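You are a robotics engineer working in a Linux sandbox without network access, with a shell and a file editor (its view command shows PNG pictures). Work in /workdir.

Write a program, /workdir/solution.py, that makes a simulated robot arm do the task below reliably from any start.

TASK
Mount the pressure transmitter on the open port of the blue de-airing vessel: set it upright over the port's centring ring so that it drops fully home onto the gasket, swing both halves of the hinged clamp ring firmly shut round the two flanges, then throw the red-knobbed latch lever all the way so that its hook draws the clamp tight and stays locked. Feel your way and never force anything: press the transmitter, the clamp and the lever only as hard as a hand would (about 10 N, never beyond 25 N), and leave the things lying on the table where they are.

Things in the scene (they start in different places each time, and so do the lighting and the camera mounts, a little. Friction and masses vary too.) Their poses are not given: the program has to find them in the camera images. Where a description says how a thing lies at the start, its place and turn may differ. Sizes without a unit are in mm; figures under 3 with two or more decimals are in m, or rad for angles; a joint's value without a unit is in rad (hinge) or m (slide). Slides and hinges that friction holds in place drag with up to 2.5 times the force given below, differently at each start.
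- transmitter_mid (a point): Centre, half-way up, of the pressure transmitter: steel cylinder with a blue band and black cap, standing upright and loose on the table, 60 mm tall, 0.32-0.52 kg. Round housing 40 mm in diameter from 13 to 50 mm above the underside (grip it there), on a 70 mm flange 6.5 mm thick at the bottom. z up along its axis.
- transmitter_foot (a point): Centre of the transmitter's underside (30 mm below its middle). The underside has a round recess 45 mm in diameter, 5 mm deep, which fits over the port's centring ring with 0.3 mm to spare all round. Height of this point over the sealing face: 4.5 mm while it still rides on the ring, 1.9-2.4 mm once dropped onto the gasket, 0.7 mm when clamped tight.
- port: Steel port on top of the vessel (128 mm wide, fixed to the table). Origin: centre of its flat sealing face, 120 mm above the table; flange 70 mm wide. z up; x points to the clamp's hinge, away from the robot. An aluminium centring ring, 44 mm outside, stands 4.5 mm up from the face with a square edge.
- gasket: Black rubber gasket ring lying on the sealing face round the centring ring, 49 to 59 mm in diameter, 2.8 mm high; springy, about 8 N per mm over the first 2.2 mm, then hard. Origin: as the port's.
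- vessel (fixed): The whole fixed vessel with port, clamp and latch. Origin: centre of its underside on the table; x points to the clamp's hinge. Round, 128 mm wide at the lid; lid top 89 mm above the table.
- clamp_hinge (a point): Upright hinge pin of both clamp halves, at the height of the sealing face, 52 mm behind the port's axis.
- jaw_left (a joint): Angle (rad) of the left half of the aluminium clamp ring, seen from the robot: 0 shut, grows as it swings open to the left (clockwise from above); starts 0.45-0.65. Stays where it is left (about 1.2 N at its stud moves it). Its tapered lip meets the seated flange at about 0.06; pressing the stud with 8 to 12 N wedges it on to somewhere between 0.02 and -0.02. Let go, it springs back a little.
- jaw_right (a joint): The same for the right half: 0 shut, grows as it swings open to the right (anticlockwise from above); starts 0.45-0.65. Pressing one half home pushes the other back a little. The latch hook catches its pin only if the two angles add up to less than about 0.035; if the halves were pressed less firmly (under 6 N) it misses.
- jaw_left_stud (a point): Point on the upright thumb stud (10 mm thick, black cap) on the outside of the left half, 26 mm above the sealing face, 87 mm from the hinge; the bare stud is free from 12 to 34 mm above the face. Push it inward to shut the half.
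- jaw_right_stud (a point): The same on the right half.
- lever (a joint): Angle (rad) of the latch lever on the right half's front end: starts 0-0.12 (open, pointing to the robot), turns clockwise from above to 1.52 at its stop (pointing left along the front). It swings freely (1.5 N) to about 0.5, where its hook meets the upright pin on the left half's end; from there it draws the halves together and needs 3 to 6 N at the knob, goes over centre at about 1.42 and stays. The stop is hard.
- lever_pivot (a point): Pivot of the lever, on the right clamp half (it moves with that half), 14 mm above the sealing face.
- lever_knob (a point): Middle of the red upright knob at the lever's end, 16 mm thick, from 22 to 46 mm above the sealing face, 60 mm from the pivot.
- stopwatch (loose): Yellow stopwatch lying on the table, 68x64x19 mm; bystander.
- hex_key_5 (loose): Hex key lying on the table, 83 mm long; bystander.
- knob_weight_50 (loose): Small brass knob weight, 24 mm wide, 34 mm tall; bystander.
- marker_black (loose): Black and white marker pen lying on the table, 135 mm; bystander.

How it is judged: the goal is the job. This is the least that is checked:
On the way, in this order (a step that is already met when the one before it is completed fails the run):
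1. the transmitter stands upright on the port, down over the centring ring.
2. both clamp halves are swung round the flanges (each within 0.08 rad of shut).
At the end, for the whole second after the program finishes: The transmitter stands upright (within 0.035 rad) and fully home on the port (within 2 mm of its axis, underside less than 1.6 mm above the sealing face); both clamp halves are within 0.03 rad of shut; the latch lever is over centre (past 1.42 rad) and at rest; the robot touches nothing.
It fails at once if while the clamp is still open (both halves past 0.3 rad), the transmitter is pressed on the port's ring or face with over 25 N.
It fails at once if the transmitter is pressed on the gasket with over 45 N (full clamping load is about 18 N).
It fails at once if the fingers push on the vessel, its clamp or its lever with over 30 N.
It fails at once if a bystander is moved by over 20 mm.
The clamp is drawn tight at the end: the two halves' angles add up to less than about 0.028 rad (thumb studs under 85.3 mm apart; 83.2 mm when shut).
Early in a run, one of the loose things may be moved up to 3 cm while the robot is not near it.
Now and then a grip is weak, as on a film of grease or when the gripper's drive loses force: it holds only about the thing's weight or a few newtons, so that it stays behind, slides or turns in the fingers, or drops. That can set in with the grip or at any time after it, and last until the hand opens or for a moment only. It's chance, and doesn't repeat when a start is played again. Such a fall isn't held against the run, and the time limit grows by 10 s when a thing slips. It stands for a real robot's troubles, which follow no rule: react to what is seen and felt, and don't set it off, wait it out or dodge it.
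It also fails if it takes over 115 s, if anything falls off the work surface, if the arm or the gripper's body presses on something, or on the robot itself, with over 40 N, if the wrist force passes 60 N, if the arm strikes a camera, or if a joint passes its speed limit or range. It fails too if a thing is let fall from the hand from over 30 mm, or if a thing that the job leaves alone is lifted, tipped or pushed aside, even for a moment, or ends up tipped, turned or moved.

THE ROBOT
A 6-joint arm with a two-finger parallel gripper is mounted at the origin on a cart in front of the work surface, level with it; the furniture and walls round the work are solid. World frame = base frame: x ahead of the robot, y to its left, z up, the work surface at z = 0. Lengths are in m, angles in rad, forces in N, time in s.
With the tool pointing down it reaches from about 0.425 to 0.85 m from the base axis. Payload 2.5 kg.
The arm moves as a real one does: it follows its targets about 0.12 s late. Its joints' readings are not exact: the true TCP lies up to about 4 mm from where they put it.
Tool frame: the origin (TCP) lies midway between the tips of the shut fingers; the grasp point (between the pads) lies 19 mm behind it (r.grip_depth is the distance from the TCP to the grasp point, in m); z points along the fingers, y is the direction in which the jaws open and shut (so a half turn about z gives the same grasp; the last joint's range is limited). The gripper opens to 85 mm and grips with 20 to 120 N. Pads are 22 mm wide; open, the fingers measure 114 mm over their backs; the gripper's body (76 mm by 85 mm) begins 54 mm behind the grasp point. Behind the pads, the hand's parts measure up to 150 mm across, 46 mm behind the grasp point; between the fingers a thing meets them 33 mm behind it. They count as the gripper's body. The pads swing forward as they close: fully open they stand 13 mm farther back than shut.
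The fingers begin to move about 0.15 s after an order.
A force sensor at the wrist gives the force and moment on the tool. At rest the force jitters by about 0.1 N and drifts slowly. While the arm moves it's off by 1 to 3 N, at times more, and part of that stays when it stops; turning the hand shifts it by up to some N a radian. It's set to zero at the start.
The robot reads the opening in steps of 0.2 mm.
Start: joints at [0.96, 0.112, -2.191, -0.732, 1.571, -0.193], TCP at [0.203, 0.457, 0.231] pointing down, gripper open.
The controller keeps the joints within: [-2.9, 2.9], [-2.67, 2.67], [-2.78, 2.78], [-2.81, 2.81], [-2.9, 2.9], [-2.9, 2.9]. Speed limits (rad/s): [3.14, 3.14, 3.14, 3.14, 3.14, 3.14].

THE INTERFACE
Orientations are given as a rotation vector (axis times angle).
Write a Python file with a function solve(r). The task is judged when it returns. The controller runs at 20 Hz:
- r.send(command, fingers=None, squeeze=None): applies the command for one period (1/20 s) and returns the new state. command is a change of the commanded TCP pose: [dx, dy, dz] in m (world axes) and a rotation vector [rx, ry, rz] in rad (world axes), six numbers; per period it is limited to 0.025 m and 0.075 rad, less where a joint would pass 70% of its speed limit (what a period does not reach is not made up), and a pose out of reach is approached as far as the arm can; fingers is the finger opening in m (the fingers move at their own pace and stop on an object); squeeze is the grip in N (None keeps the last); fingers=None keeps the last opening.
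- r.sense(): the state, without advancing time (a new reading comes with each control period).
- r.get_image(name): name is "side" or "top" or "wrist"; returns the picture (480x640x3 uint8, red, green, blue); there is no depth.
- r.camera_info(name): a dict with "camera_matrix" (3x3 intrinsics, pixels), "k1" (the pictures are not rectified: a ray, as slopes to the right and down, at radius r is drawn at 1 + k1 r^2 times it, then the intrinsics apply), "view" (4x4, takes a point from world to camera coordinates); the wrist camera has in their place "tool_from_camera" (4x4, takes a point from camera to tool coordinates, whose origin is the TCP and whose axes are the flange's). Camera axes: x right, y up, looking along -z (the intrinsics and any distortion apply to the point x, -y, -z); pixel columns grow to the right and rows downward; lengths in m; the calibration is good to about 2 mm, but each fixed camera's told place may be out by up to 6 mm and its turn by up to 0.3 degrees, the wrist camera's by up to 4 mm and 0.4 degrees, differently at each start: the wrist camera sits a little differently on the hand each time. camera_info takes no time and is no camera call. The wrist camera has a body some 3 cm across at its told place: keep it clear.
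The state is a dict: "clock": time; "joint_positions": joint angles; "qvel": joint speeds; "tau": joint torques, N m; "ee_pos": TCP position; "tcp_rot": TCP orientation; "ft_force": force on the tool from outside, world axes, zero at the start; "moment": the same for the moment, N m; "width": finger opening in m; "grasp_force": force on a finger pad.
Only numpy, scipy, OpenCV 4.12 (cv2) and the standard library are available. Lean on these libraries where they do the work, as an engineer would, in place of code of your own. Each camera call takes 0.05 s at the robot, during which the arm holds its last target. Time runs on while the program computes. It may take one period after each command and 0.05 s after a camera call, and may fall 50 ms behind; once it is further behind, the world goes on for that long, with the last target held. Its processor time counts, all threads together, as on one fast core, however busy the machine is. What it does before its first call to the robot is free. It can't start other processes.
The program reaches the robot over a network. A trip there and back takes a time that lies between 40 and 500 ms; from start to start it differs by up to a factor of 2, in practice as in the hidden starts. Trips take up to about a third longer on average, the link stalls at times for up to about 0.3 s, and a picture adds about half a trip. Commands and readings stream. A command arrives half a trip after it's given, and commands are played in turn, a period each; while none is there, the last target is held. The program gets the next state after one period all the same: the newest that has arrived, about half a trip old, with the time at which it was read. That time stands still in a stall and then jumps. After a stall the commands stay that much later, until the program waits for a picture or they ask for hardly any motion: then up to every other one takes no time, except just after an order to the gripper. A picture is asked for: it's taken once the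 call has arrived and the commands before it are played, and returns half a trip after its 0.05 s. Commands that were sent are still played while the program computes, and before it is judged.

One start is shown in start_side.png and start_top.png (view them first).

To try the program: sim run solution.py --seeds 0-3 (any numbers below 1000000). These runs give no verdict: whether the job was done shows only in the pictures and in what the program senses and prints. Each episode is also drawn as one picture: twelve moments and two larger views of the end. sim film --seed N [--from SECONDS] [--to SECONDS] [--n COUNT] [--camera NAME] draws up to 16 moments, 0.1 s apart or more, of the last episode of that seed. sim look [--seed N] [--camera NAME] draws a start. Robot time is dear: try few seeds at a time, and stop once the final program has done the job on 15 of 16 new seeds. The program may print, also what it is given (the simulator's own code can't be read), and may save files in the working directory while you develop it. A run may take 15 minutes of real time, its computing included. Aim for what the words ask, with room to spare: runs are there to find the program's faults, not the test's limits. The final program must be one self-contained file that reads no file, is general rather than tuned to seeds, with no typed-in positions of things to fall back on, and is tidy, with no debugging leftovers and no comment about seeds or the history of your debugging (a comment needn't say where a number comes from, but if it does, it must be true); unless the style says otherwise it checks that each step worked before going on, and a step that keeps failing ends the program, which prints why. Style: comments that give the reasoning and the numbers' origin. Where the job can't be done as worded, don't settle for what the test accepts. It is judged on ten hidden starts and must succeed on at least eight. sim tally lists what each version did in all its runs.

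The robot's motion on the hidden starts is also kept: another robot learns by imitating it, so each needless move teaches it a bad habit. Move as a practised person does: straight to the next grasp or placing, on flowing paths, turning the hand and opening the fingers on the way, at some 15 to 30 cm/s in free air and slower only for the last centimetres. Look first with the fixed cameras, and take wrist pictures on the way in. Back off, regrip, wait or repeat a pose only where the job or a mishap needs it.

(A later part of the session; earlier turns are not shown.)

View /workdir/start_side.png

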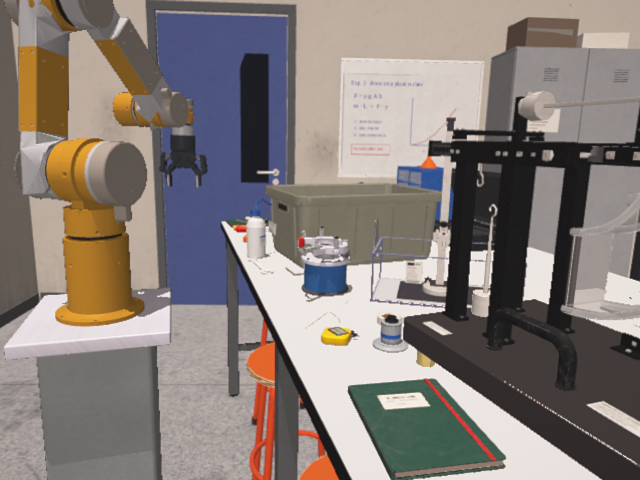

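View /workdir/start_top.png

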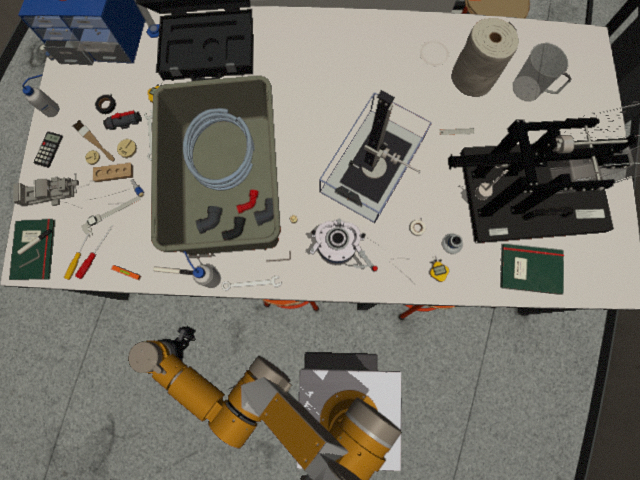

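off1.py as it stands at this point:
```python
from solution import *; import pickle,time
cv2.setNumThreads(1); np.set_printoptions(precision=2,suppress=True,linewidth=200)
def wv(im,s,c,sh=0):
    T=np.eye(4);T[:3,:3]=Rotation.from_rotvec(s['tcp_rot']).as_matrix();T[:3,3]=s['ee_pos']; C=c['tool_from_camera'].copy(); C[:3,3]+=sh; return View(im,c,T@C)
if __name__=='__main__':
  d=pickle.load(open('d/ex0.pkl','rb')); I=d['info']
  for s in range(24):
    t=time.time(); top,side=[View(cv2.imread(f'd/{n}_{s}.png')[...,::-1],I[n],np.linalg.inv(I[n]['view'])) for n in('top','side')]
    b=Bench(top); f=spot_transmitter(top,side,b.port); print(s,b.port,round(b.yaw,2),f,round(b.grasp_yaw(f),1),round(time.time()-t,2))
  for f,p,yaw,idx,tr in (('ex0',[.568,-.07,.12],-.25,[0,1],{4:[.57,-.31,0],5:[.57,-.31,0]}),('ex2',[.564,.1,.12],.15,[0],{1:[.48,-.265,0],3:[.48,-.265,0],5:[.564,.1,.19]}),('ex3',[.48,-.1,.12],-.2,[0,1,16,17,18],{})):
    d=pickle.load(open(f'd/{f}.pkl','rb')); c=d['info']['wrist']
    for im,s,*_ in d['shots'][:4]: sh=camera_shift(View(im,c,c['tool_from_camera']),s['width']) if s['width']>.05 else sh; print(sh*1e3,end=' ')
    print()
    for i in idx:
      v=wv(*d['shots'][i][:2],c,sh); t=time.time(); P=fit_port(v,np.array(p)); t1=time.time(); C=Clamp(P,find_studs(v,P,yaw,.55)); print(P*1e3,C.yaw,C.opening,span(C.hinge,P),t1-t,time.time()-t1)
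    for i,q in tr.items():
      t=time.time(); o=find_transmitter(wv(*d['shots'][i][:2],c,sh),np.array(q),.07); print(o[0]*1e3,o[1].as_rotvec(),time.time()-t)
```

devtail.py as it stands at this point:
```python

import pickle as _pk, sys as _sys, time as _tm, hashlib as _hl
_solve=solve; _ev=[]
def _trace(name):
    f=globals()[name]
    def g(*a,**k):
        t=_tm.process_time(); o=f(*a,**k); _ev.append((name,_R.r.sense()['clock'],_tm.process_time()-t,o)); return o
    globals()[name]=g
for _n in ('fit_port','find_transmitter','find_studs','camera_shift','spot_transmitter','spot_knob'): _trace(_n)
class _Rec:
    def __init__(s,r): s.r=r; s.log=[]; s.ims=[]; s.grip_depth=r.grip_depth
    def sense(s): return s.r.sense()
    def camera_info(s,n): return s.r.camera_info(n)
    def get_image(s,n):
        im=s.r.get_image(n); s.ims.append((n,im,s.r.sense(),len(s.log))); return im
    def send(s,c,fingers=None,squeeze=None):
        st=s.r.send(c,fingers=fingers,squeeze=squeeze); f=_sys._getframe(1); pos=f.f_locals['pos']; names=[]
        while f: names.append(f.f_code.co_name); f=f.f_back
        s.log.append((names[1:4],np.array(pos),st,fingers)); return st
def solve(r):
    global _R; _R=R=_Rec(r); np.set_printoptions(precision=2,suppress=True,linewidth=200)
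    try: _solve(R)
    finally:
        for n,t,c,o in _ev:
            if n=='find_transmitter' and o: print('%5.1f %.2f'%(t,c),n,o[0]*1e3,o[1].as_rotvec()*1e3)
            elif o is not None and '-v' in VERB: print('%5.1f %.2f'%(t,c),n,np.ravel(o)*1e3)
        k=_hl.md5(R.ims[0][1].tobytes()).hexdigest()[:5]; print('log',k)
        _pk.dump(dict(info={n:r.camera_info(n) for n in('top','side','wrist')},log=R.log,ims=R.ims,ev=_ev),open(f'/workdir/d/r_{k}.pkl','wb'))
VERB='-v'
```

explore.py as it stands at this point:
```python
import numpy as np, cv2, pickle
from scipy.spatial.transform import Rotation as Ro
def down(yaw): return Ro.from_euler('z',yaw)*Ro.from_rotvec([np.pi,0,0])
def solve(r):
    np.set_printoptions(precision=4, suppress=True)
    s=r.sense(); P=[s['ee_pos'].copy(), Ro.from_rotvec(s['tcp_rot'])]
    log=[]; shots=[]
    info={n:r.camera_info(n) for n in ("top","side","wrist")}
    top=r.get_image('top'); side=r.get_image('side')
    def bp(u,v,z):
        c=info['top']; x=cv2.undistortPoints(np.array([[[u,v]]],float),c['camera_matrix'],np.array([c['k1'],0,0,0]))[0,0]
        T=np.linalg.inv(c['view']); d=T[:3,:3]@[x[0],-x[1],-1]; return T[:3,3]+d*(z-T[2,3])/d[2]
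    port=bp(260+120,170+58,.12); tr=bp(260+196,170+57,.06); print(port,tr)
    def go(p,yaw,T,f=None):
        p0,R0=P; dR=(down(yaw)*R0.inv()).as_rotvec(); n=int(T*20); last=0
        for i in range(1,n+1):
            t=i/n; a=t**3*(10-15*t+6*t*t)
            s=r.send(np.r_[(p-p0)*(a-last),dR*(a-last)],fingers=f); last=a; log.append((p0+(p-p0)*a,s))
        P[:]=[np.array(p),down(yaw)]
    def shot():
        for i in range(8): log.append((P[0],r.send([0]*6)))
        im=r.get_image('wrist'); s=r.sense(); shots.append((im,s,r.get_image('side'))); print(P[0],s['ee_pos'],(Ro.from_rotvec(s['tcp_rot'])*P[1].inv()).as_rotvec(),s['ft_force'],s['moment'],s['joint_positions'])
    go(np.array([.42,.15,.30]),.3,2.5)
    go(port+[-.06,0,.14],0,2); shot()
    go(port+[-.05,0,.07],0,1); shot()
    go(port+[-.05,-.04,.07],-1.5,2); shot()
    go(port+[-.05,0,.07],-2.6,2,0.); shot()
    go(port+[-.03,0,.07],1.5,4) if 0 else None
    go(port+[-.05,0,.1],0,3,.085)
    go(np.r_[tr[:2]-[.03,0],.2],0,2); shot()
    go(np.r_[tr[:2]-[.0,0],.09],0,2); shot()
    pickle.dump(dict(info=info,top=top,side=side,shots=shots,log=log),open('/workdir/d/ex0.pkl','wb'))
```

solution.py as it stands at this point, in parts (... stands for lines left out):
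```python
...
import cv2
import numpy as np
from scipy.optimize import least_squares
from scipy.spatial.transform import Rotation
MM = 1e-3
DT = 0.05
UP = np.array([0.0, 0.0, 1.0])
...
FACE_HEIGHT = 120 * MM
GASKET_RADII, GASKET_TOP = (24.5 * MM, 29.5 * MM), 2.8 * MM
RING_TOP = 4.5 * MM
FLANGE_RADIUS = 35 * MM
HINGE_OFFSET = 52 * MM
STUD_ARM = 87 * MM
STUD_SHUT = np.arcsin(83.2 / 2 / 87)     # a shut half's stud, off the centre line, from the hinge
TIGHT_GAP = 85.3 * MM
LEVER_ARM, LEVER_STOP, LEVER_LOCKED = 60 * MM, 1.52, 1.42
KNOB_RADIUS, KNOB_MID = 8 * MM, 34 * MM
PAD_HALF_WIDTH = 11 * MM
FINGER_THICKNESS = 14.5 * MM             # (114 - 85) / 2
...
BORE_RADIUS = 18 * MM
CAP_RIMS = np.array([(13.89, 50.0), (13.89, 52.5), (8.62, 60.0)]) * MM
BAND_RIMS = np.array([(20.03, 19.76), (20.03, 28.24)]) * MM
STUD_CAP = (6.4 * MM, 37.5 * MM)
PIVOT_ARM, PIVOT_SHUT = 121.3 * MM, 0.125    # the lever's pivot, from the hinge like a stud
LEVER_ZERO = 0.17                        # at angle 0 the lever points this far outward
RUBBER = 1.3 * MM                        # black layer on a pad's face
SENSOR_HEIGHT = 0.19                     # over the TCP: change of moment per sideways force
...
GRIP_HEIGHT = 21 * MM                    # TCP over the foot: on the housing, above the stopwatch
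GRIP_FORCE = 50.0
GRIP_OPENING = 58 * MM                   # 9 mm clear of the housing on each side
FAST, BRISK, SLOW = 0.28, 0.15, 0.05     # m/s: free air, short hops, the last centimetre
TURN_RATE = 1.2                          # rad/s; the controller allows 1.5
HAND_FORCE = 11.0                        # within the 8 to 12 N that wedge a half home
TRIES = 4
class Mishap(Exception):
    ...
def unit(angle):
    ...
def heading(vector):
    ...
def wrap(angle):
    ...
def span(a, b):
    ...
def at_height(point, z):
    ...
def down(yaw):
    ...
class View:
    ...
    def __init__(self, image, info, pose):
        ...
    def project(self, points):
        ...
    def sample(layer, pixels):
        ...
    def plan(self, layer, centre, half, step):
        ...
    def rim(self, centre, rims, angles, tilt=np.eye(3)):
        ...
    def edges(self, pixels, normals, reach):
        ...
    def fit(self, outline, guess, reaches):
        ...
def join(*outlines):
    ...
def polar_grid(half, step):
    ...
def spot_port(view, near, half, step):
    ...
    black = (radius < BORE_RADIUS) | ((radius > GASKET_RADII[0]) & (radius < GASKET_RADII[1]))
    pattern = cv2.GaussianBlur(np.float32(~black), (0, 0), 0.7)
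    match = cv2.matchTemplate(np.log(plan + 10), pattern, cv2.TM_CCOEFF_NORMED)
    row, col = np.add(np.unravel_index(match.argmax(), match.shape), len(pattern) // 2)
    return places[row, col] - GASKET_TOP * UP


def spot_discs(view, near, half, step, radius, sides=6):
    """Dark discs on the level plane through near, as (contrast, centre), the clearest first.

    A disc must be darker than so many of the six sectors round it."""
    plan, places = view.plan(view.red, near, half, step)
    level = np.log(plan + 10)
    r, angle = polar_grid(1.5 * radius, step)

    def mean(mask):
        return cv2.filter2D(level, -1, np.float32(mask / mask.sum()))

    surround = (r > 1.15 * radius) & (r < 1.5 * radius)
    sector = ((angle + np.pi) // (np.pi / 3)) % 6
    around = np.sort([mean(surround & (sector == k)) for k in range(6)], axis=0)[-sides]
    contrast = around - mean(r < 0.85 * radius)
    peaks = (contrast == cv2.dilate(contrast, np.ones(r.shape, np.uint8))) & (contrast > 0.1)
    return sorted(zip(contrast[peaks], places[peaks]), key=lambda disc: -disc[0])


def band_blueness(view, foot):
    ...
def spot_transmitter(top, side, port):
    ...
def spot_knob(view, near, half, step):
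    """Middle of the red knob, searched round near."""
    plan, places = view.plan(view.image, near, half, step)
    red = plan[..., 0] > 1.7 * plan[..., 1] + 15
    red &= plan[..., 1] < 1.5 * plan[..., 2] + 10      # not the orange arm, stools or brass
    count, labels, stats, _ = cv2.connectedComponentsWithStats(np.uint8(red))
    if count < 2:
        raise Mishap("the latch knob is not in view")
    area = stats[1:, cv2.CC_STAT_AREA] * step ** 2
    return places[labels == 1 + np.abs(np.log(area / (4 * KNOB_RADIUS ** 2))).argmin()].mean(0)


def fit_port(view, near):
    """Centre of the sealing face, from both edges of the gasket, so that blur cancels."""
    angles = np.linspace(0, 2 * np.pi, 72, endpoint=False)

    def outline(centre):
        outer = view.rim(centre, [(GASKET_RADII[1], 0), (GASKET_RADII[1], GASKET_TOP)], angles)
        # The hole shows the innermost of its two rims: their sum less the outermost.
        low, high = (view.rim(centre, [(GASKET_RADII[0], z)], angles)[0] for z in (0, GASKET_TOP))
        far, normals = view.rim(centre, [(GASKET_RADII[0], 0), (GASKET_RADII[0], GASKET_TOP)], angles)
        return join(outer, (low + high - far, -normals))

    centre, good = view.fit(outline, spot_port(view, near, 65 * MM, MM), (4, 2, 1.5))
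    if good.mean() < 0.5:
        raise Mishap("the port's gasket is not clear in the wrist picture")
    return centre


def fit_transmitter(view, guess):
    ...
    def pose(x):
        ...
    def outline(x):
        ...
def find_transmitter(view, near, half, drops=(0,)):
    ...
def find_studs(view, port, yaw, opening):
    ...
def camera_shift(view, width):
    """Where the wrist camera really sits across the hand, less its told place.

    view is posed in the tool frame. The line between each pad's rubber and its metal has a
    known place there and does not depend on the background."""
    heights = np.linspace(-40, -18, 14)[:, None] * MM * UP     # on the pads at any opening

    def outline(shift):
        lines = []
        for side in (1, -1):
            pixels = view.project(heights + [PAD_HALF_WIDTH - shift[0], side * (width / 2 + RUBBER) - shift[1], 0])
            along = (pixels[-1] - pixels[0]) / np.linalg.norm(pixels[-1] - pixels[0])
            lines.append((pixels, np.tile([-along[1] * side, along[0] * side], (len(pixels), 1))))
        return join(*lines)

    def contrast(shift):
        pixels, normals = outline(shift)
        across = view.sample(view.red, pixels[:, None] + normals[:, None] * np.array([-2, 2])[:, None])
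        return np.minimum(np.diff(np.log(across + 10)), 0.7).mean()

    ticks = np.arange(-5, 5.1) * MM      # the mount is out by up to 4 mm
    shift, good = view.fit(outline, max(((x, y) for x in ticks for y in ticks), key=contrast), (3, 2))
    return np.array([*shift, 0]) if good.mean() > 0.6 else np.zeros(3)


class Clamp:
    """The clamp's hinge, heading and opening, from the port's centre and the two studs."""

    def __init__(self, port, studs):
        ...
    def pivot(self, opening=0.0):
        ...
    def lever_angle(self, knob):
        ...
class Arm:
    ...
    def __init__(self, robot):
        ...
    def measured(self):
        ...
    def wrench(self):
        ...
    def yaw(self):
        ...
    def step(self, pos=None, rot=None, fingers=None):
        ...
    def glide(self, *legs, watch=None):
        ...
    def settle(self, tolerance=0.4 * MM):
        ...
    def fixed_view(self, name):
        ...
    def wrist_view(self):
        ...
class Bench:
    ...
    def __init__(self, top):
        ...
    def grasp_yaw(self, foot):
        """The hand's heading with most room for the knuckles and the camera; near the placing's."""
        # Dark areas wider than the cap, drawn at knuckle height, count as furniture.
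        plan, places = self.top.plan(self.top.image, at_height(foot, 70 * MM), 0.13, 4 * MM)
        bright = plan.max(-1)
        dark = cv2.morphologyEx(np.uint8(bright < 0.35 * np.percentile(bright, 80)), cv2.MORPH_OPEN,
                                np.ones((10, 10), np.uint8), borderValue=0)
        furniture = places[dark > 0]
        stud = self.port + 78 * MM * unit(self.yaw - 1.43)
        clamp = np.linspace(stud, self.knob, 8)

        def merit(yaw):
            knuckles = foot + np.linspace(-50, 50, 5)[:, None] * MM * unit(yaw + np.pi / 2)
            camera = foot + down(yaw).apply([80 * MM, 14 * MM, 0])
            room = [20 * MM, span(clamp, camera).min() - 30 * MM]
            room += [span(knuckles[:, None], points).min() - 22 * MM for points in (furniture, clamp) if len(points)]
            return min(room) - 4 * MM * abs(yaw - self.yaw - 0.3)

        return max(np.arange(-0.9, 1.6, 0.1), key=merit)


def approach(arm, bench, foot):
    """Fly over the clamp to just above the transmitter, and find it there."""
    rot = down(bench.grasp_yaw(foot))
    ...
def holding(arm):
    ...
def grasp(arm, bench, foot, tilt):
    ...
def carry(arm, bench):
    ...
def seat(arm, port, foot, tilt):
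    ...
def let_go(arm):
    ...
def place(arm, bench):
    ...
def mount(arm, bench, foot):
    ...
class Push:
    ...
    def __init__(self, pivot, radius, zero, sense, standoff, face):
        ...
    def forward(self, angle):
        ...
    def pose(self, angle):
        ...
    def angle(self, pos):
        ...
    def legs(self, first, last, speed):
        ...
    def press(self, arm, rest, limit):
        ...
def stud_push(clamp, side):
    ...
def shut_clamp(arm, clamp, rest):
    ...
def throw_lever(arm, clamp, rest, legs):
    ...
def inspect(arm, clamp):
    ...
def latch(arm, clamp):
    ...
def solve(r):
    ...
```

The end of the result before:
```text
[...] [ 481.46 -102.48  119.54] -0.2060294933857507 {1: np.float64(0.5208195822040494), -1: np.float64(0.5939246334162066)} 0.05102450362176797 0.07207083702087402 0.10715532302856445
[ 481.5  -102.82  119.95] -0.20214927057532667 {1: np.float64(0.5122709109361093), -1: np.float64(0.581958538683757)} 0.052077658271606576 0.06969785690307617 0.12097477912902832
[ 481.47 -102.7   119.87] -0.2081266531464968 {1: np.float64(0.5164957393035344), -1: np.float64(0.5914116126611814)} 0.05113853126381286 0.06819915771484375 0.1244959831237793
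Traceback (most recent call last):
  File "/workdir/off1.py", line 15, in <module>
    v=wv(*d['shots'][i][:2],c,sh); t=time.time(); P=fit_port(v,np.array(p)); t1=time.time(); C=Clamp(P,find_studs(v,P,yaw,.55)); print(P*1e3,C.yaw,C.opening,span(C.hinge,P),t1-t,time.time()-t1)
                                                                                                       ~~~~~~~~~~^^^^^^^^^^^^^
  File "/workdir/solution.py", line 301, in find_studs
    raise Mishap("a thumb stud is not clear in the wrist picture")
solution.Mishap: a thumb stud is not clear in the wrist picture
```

```bash
cd /workdir; cat > off2.py <<'E'
from off1 import *
ims=[]
for f,i in (('ex2',0),('ex2',1),('ex3',0)):
    d=pickle.load(open(f'd/{f}.pkl','rb')); c=d['info']['wrist']; im,s=d['shots'][i][:2]
    C=c['tool_from_camera'].copy(); C[:3,3]+=[.00214,.00255,0] if f=='ex2' else [.0035,-.0005,0]; v=View(im,c,C)
    o=cv2.resize(((im[...,::-1]/255.)**.6*255).astype('u1'),None,fx=3,fy=3,interpolation=cv2.INTER_CUBIC)
    for side in (1,-1):
      px=v.project(np.linspace(-50,-5,16)[:,None]*MM*UP+[.011,side*(s['width']/2+RUBBER),0])
      for p in px: cv2.circle(o,tuple((p*3+1).round().astype(int)),1,(0,0,255),-1)
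    ims.append(o[940:1340,60:1560])
cv2.imwrite('m.png',np.vstack(ims))
E
python3 off2.py
```

View /workdir/m.png

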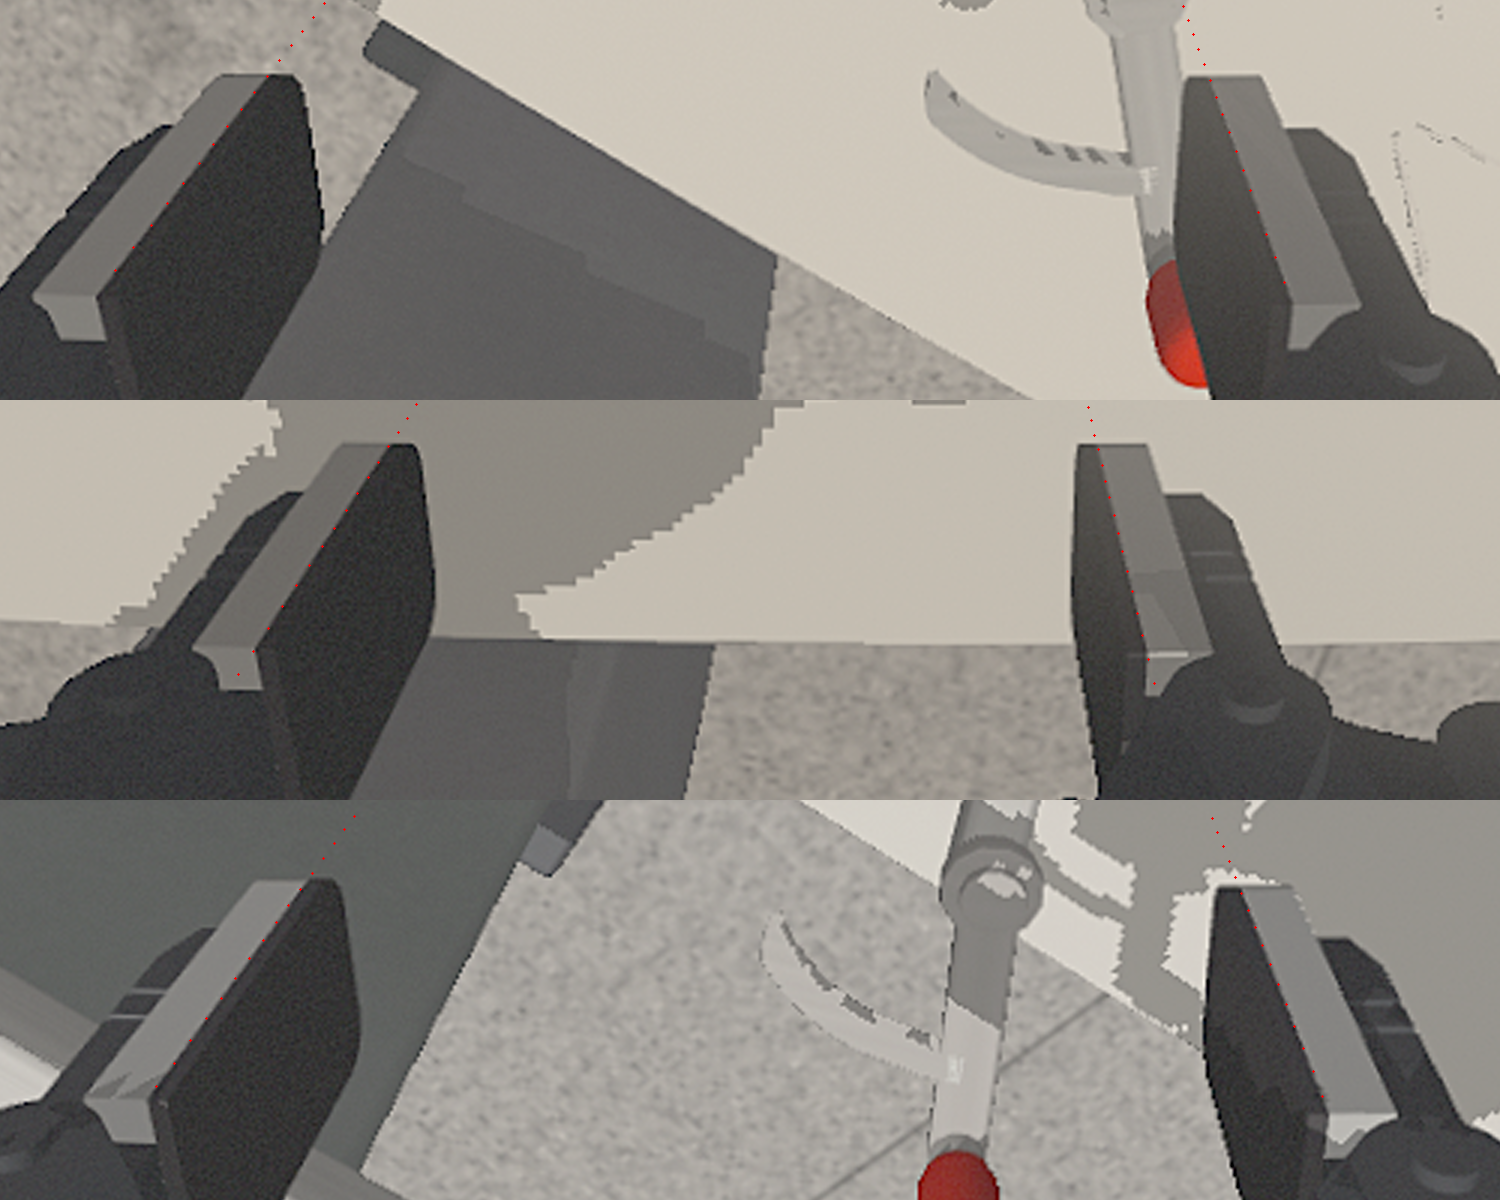

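```bash
cd /workdir; python3 - <<'E'
s=open('solution.py').read()
a=s.index("    def contrast(shift):"); b=s.index("    ticks = np.arange(-5, 5.1)")
s=s[:a]+'''    def contrast(shift):
        """The metal is a light strip between the rubber and the black finger 7 mm farther out."""
        pixels, normals = outline(shift)
        rubber, metal, finger = np.log(10 + view.sample(view.red, np.array(
            [pixels - 2 * normals, pixels + 2 * normals, outline(shift, 7 * MM)[0]])))
        return np.minimum(metal - np.maximum(rubber, finger), 0.5).mean()

'''+s[b:]
s=s.replace("    def outline(shift):\n        lines","    def outline(shift, beyond=0.0):\n        lines").replace("side * (width / 2 + RUBBER) - shift[1], 0])","side * (width / 2 + RUBBER + beyond) - shift[1], 0])")
s=s.replace("ticks = np.arange(-5, 5.1) * MM ","ticks = np.arange(-5, 5.1, 0.8) * MM ")
s=s.replace("def spot_discs(view, near, half, step, radius, sides=6):","def spot_discs(view, near, half, step, radius, sides=6, layer=None):").replace("plan, places = view.plan(view.red, near, half, step)\n    level","plan, places = view.plan(view.red if layer is None else layer, near, half, step)\n    level")
a=s.index('    plan, places = view.plan(view.image, near, half, step)\n    red ='); b=s.index("def fit_port")
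s=s[:a]+'''    # Green over red is lowest on the knob; lower than on the orange arm and stools, too.
    paleness = 100 * (view.image[..., 1] + 10) / (view.red + 10)
    discs = spot_discs(view, near, half, step, KNOB_RADIUS, sides=4, layer=paleness)
    if not discs or discs[0][0] < 0.4:
        raise Mishap("the latch knob is not in view")
    return discs[0][1]


'''+s[b:]
s=s.replace("np.arange(-0.9, 1.6, 0.1)","np.arange(-0.4, 1.6, 0.1)")
open('solution.py','w').write(s)
E
sed -i 's/\[0,1,16,17,18\]/[0,1]/; s/print(s,b.port,/print(s,b.port,round(span(b.knob,b.port),3),/' off1.py; python3 off1.py
cat > run.sh <<'E'
cat ${SRC:-solution.py} devtail.py $EXTRA > dev.py; sim run dev.py --seeds $1
E
bash run.sh 1
```

```text
0 [ 0.57 -0.07  0.12] 0.147 -0.19 [ 0.59 -0.33  0.  ] 1.5 0.76
1 [0.6  0.13 0.12] 0.141 0.08 [ 0.5  -0.23  0.  ] 0.4 0.47
2 [ 0.51 -0.08  0.12] 0.143 -0.17 [ 0.64 -0.29  0.  ] 1.2 0.48
3 [ 0.55 -0.07  0.12] 0.139 -0.05 [ 0.5  -0.37  0.  ] 0.2 0.48
4 [ 0.58 -0.    0.12] 0.144 -0.18 [ 0.54 -0.3   0.  ] 0.1 0.47
5 [ 0.52 -0.01  0.12] 0.145 0.03 [ 0.45 -0.36  0.  ] 0.3 0.46
6 [ 0.59 -0.04  0.12] 0.14 -0.19 [ 0.44 -0.4   0.  ] 0.1 0.46
7 [ 0.53 -0.05  0.12] 0.146 -0.15 [ 0.5  -0.31  0.  ] 0.2 0.46
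8 [0.54 0.02 0.12] 0.142 0.22 [ 0.5  -0.33  0.  ] 0.5 0.47
9 [ 0.58 -0.07  0.12] 0.142 0.01 [ 0.44 -0.27  0.  ] 0.3 0.46
10 [ 0.6  -0.04  0.12] 0.144 -0.1 [ 0.46 -0.24  0.  ] 0.2 0.46
11 [0.54 0.03 0.12] 0.145 -0.23 [ 0.44 -0.25  0.  ] 0.1 0.46
12 [ 0.54 -0.    0.12] 0.144 -0.1 [ 0.47 -0.25  0.  ] 0.2 0.47
13 [ 0.52 -0.03  0.12] 0.152 -0.01 [ 0.5  -0.27  0.  ] 0.3 0.44
14 [ 0.57 -0.04  0.12] 0.145 0.17 [ 0.49 -0.42  0.  ] 0.5 0.46
15 [ 0.5  -0.08  0.12] 0.15 -0.19 [ 0.47 -0.27  0.  ] 0.1 0.45
16 [0.56 0.03 0.12] 0.146 -0.02 [ 0.46 -0.28  0.  ] 0.3 0.46
17 [ 0.6  -0.07  0.12] 0.143 -0.19 [ 0.48 -0.35  0.  ] 0.1 0.44
18 [0.6  0.07 0.12] 0.138 -0.37 [ 0.43 -0.31  0.  ] -0.1 0.46
19 [0.58 0.05 0.12] 0.144 -0.16 [ 0.46 -0.34  0.  ] 0.1 0.45
20 [ 0.57 -0.06  0.12] 0.144 -0.01 [ 0.49 -0.33  0.  ] 0.3 0.46
21 [0.53 0.   0.12] 0.144 -0.18 [ 0.41 -0.37  0.  ] 0.1 0.45
22 [ 0.55 -0.07  0.12] 0.141 0.05 [ 0.45 -0.41  0.  ] 0.3 0.45
23 [0.62 0.11 0.12] 0.143 -0.25 [ 0.55 -0.27  0.  ] -0.2 0.45
[0. 0. 0.] [0. 0. 0.] [0. 0. 0.] [0. 0. 0.] 
[564.89 -70.71 121.55] -0.23897440132434802 {1: np.float64(0.5597527019507927), -1: np.float64(0.6378821456179212)} 0.05243971813345626 0.07134771347045898 0.13590717315673828
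[565.26 -70.75 121.64] -0.23840747863476847 {1: np.float64(0.562825757771099), -1: np.float64(0.6413071238413696)} 0.05212158234997717 0.08301591873168945 0.14105701446533203
[ 589.45 -346.88    2.49] [0. 0. 0.] 0.14967656135559082
[ 590.14 -347.26    2.7 ] [0. 0. 0.] 0.13645195960998535
[0. 0. 0.] [1.92 2.61 0.  ] [1.9  2.61 0.  ] [1.89 2.61 0.  ] 
[567.35  98.8  121.39] 0.2244270184014903 {1: np.float64(0.5608547412091799), -1: np.float64(0.4591176783248213)} 0.05229174142598081 0.07320451736450195 0.14071297645568848
[ 482.2  -267.72    2.25] [0. 0. 0.] 0.14197254180908203
[ 482.59 -267.82    1.9 ] [0. 0. 0.] 0.1451873779296875
[567.62  99.04 190.5 ] [0. 0. 0.] 0.1297004222869873
[ 3.49 -0.51  0.  ] [ 3.48 -0.51  0.  ] [ 3.48 -0.51  0.  ] [ 3.48 -0.51  0.  ] 
[ 481.22 -103.3   119.79] -0.20768668985332459 {1: np.float64(0.5093077702617835), -1: np.float64(0.5867912824419182)} 0.05194780920557575 0.0800316333770752 0.13817286491394043
[ 481.46 -102.49  119.53] -0.20603259442876048 {1: np.float64(0.5208225627643138), -1: np.float64(0.5939422157163793)} 0.05102404976417409 0.09286904335021973 0.13707590103149414
seed 1: stopped at 16.44 s: the arm or the gripper's body pressed on something with over 40 N (gripper body on storage_tote_c1) (16.44 s, 0.24 s of it while the program computed)
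  peaks (forces smoothed over 0.04 s; joint_speed as a share of its limit): {'wrist_N': 41.81, 'joint_speed': 0.31}
  printed:
      0.6 0.08 spot_knob [488.5  -8.  154. ]
      0.7 0.30 spot_transmitter [ 457.5 -247.     0. ]
      4.7 0.06 camera_shift [1.92 2.53 0.  ]
      4.7 0.10 find_transmitter [ 482.5  -268.1     2.53] [0. 0. 0.]
      9.4 0.09 find_transmitter [512.82  93.53 158.85] [0. 0. 0.]
      9.5 0.06 fit_port [567.72 100.01 121.06]
      9.5 0.10 find_studs [560.02 176.37 121.06 585.76  31.03 121.06]
     15.0 0.08 find_transmitter [568.04 100.09 124.14] [0. 0. 0.]
    log 02252
seed 1 drawn, picture: /workdir/pics/film_5_1.png
1 run
```

View /workdir/pics/film_5_1.png

```bash
cd /workdir; cat > lg.py <<'E'
import pickle,sys,numpy as np,cv2
from solution import *
np.set_printoptions(precision=2,suppress=True,linewidth=200)
d=pickle.load(open(f'd/r_{sys.argv[1]}.pkl','rb')); t0,t1=map(float,sys.argv[2:4]); k=int(sys.argv[4]) if len(sys.argv)>4 else 1
for i,(n,p,s,f) in enumerate(d['log']):
    if t0<=s['clock']<=t1 and i%k==0: print('%.2f'%s['clock'],'/'.join(n[:2]),p*1e3,s['ee_pos']*1e3,'F',s['ft_force'],'M',(s['moment']*1e3).round(),'w%.1f g%.0f'%(s['width']*1e3,s['grasp_force']),'yaw%.2f'%heading(Rotation.from_rotvec(s['tcp_rot']).apply([1,0,0])))
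ims=[i[1][...,::-1] for i in d['ims']]; ims+=[ims[0]*0]*(-len(ims)%3)
cv2.imwrite('m.png',np.vstack([np.hstack(ims[i:i+3]) for i in range(0,len(ims),3)]))
E
python3 lg.py 02252 10.5 17 2
```

View /workdir/m.png

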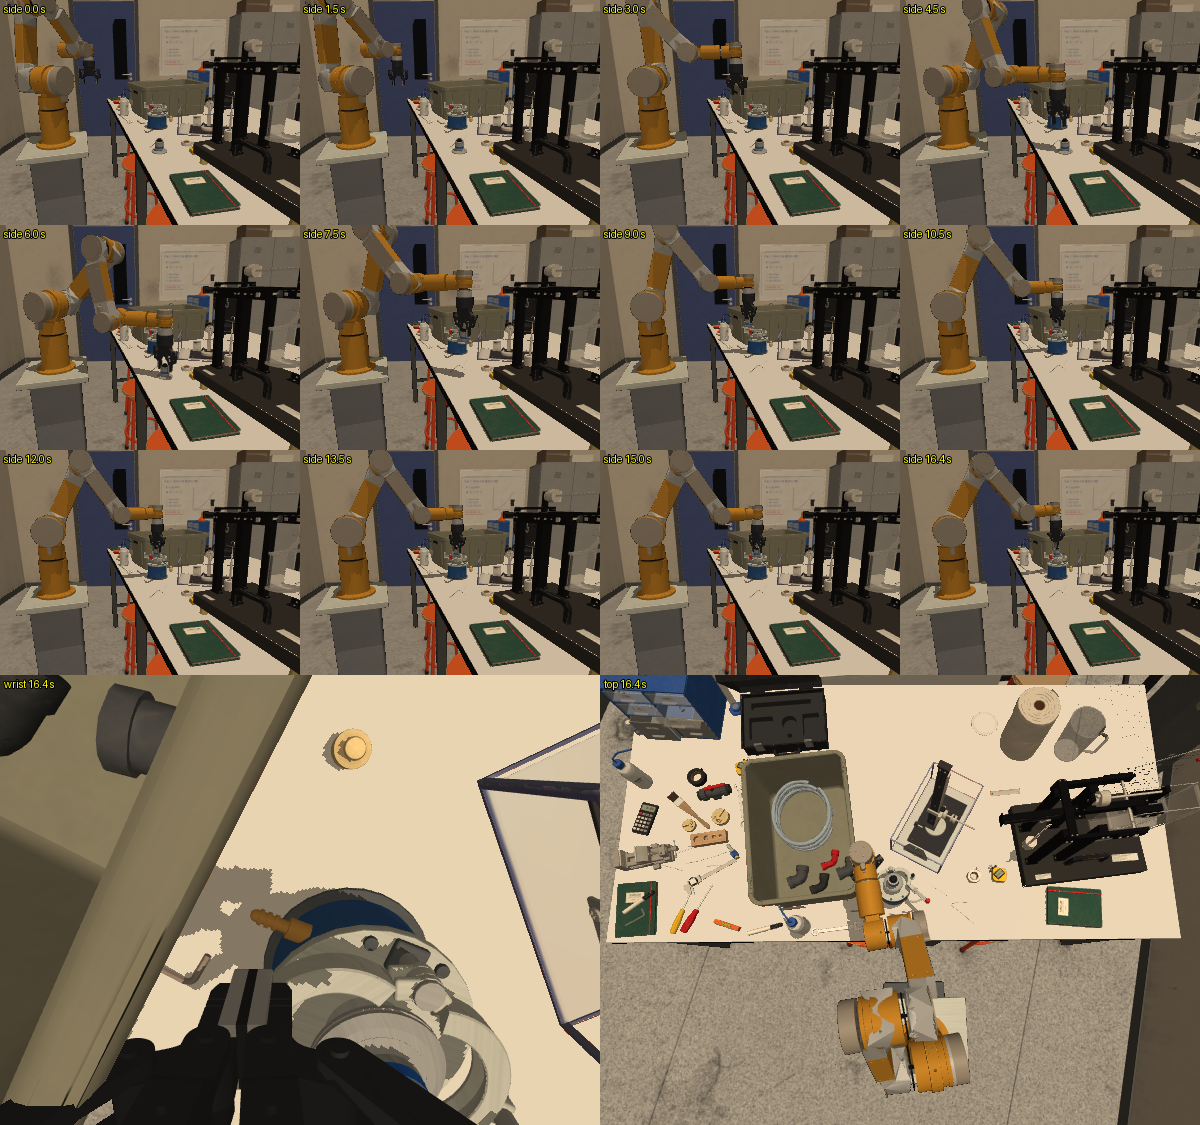

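```text
Traceback (most recent call last):
  File "/workdir/lg.py", line 4, in <module>
    d=pickle.load(open(f'd/r_{sys.argv[1]}.pkl','rb')); t0,t1=map(float,sys.argv[2:4]); k=int(sys.argv[4]) if len(sys.argv)>4 else 1
                  ~~~~^^^^^^^^^^^^^^^^^^^^^^^^^^^^^^^
FileNotFoundError: [Errno 2] No such file or directory: 'd/r_02252.pkl'
```

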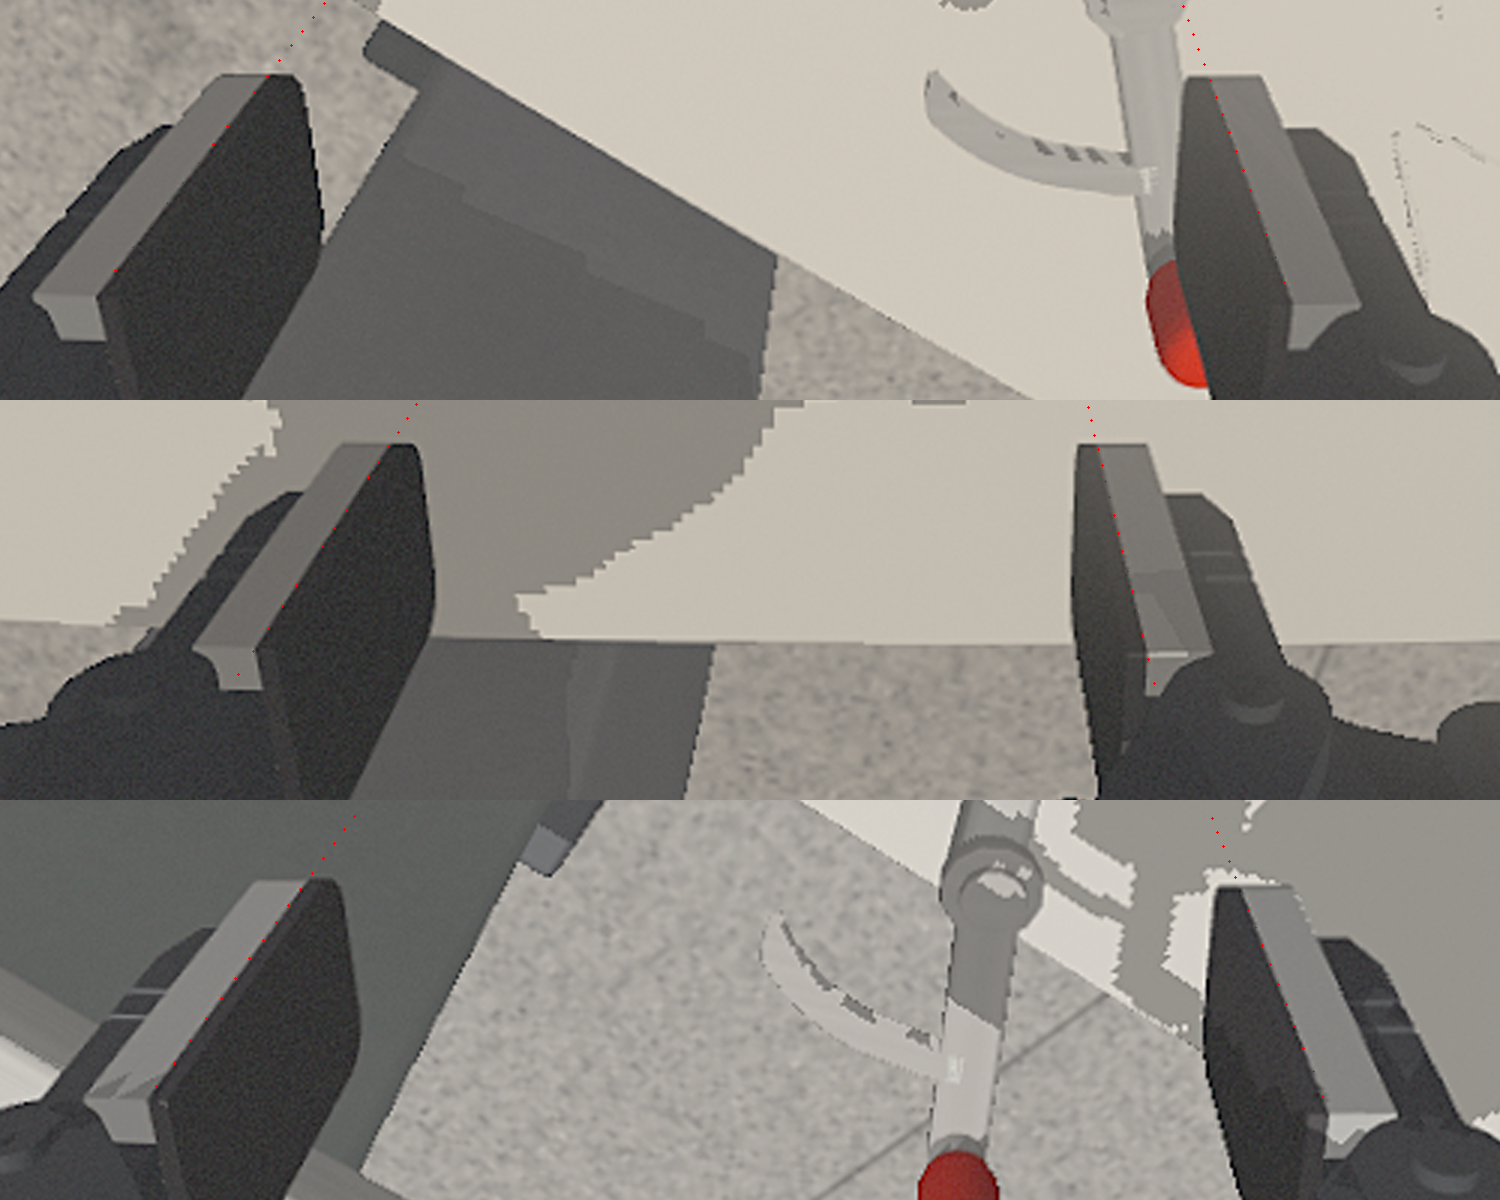

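```bash
cd /workdir; python3 - <<'E'
s=open('devtail.py').read()
s=s.replace("    try: _solve(R)","    info={n:r.camera_info(n) for n in('top','side','wrist')}\n    try: _solve(R)").replace("dict(info={n:r.camera_info(n) for n in('top','side','wrist')}","dict(info=info")
open('devtail.py','w').write(s)
import cv2,numpy as np,pickle
d=pickle.load(open('d/ex0.pkl','rb'))
a=cv2.resize(d['top'][140:270,220:420,::-1],None,fx=8,fy=8,interpolation=cv2.INTER_CUBIC)
b=cv2.resize(d['side'][165:305,255:455,::-1],None,fx=8,fy=8,interpolation=cv2.INTER_CUBIC)
cv2.imwrite('m.png',a);cv2.imwrite('m2.png',b)
E
```

View /workdir/m.png

View /workdir/m2.png

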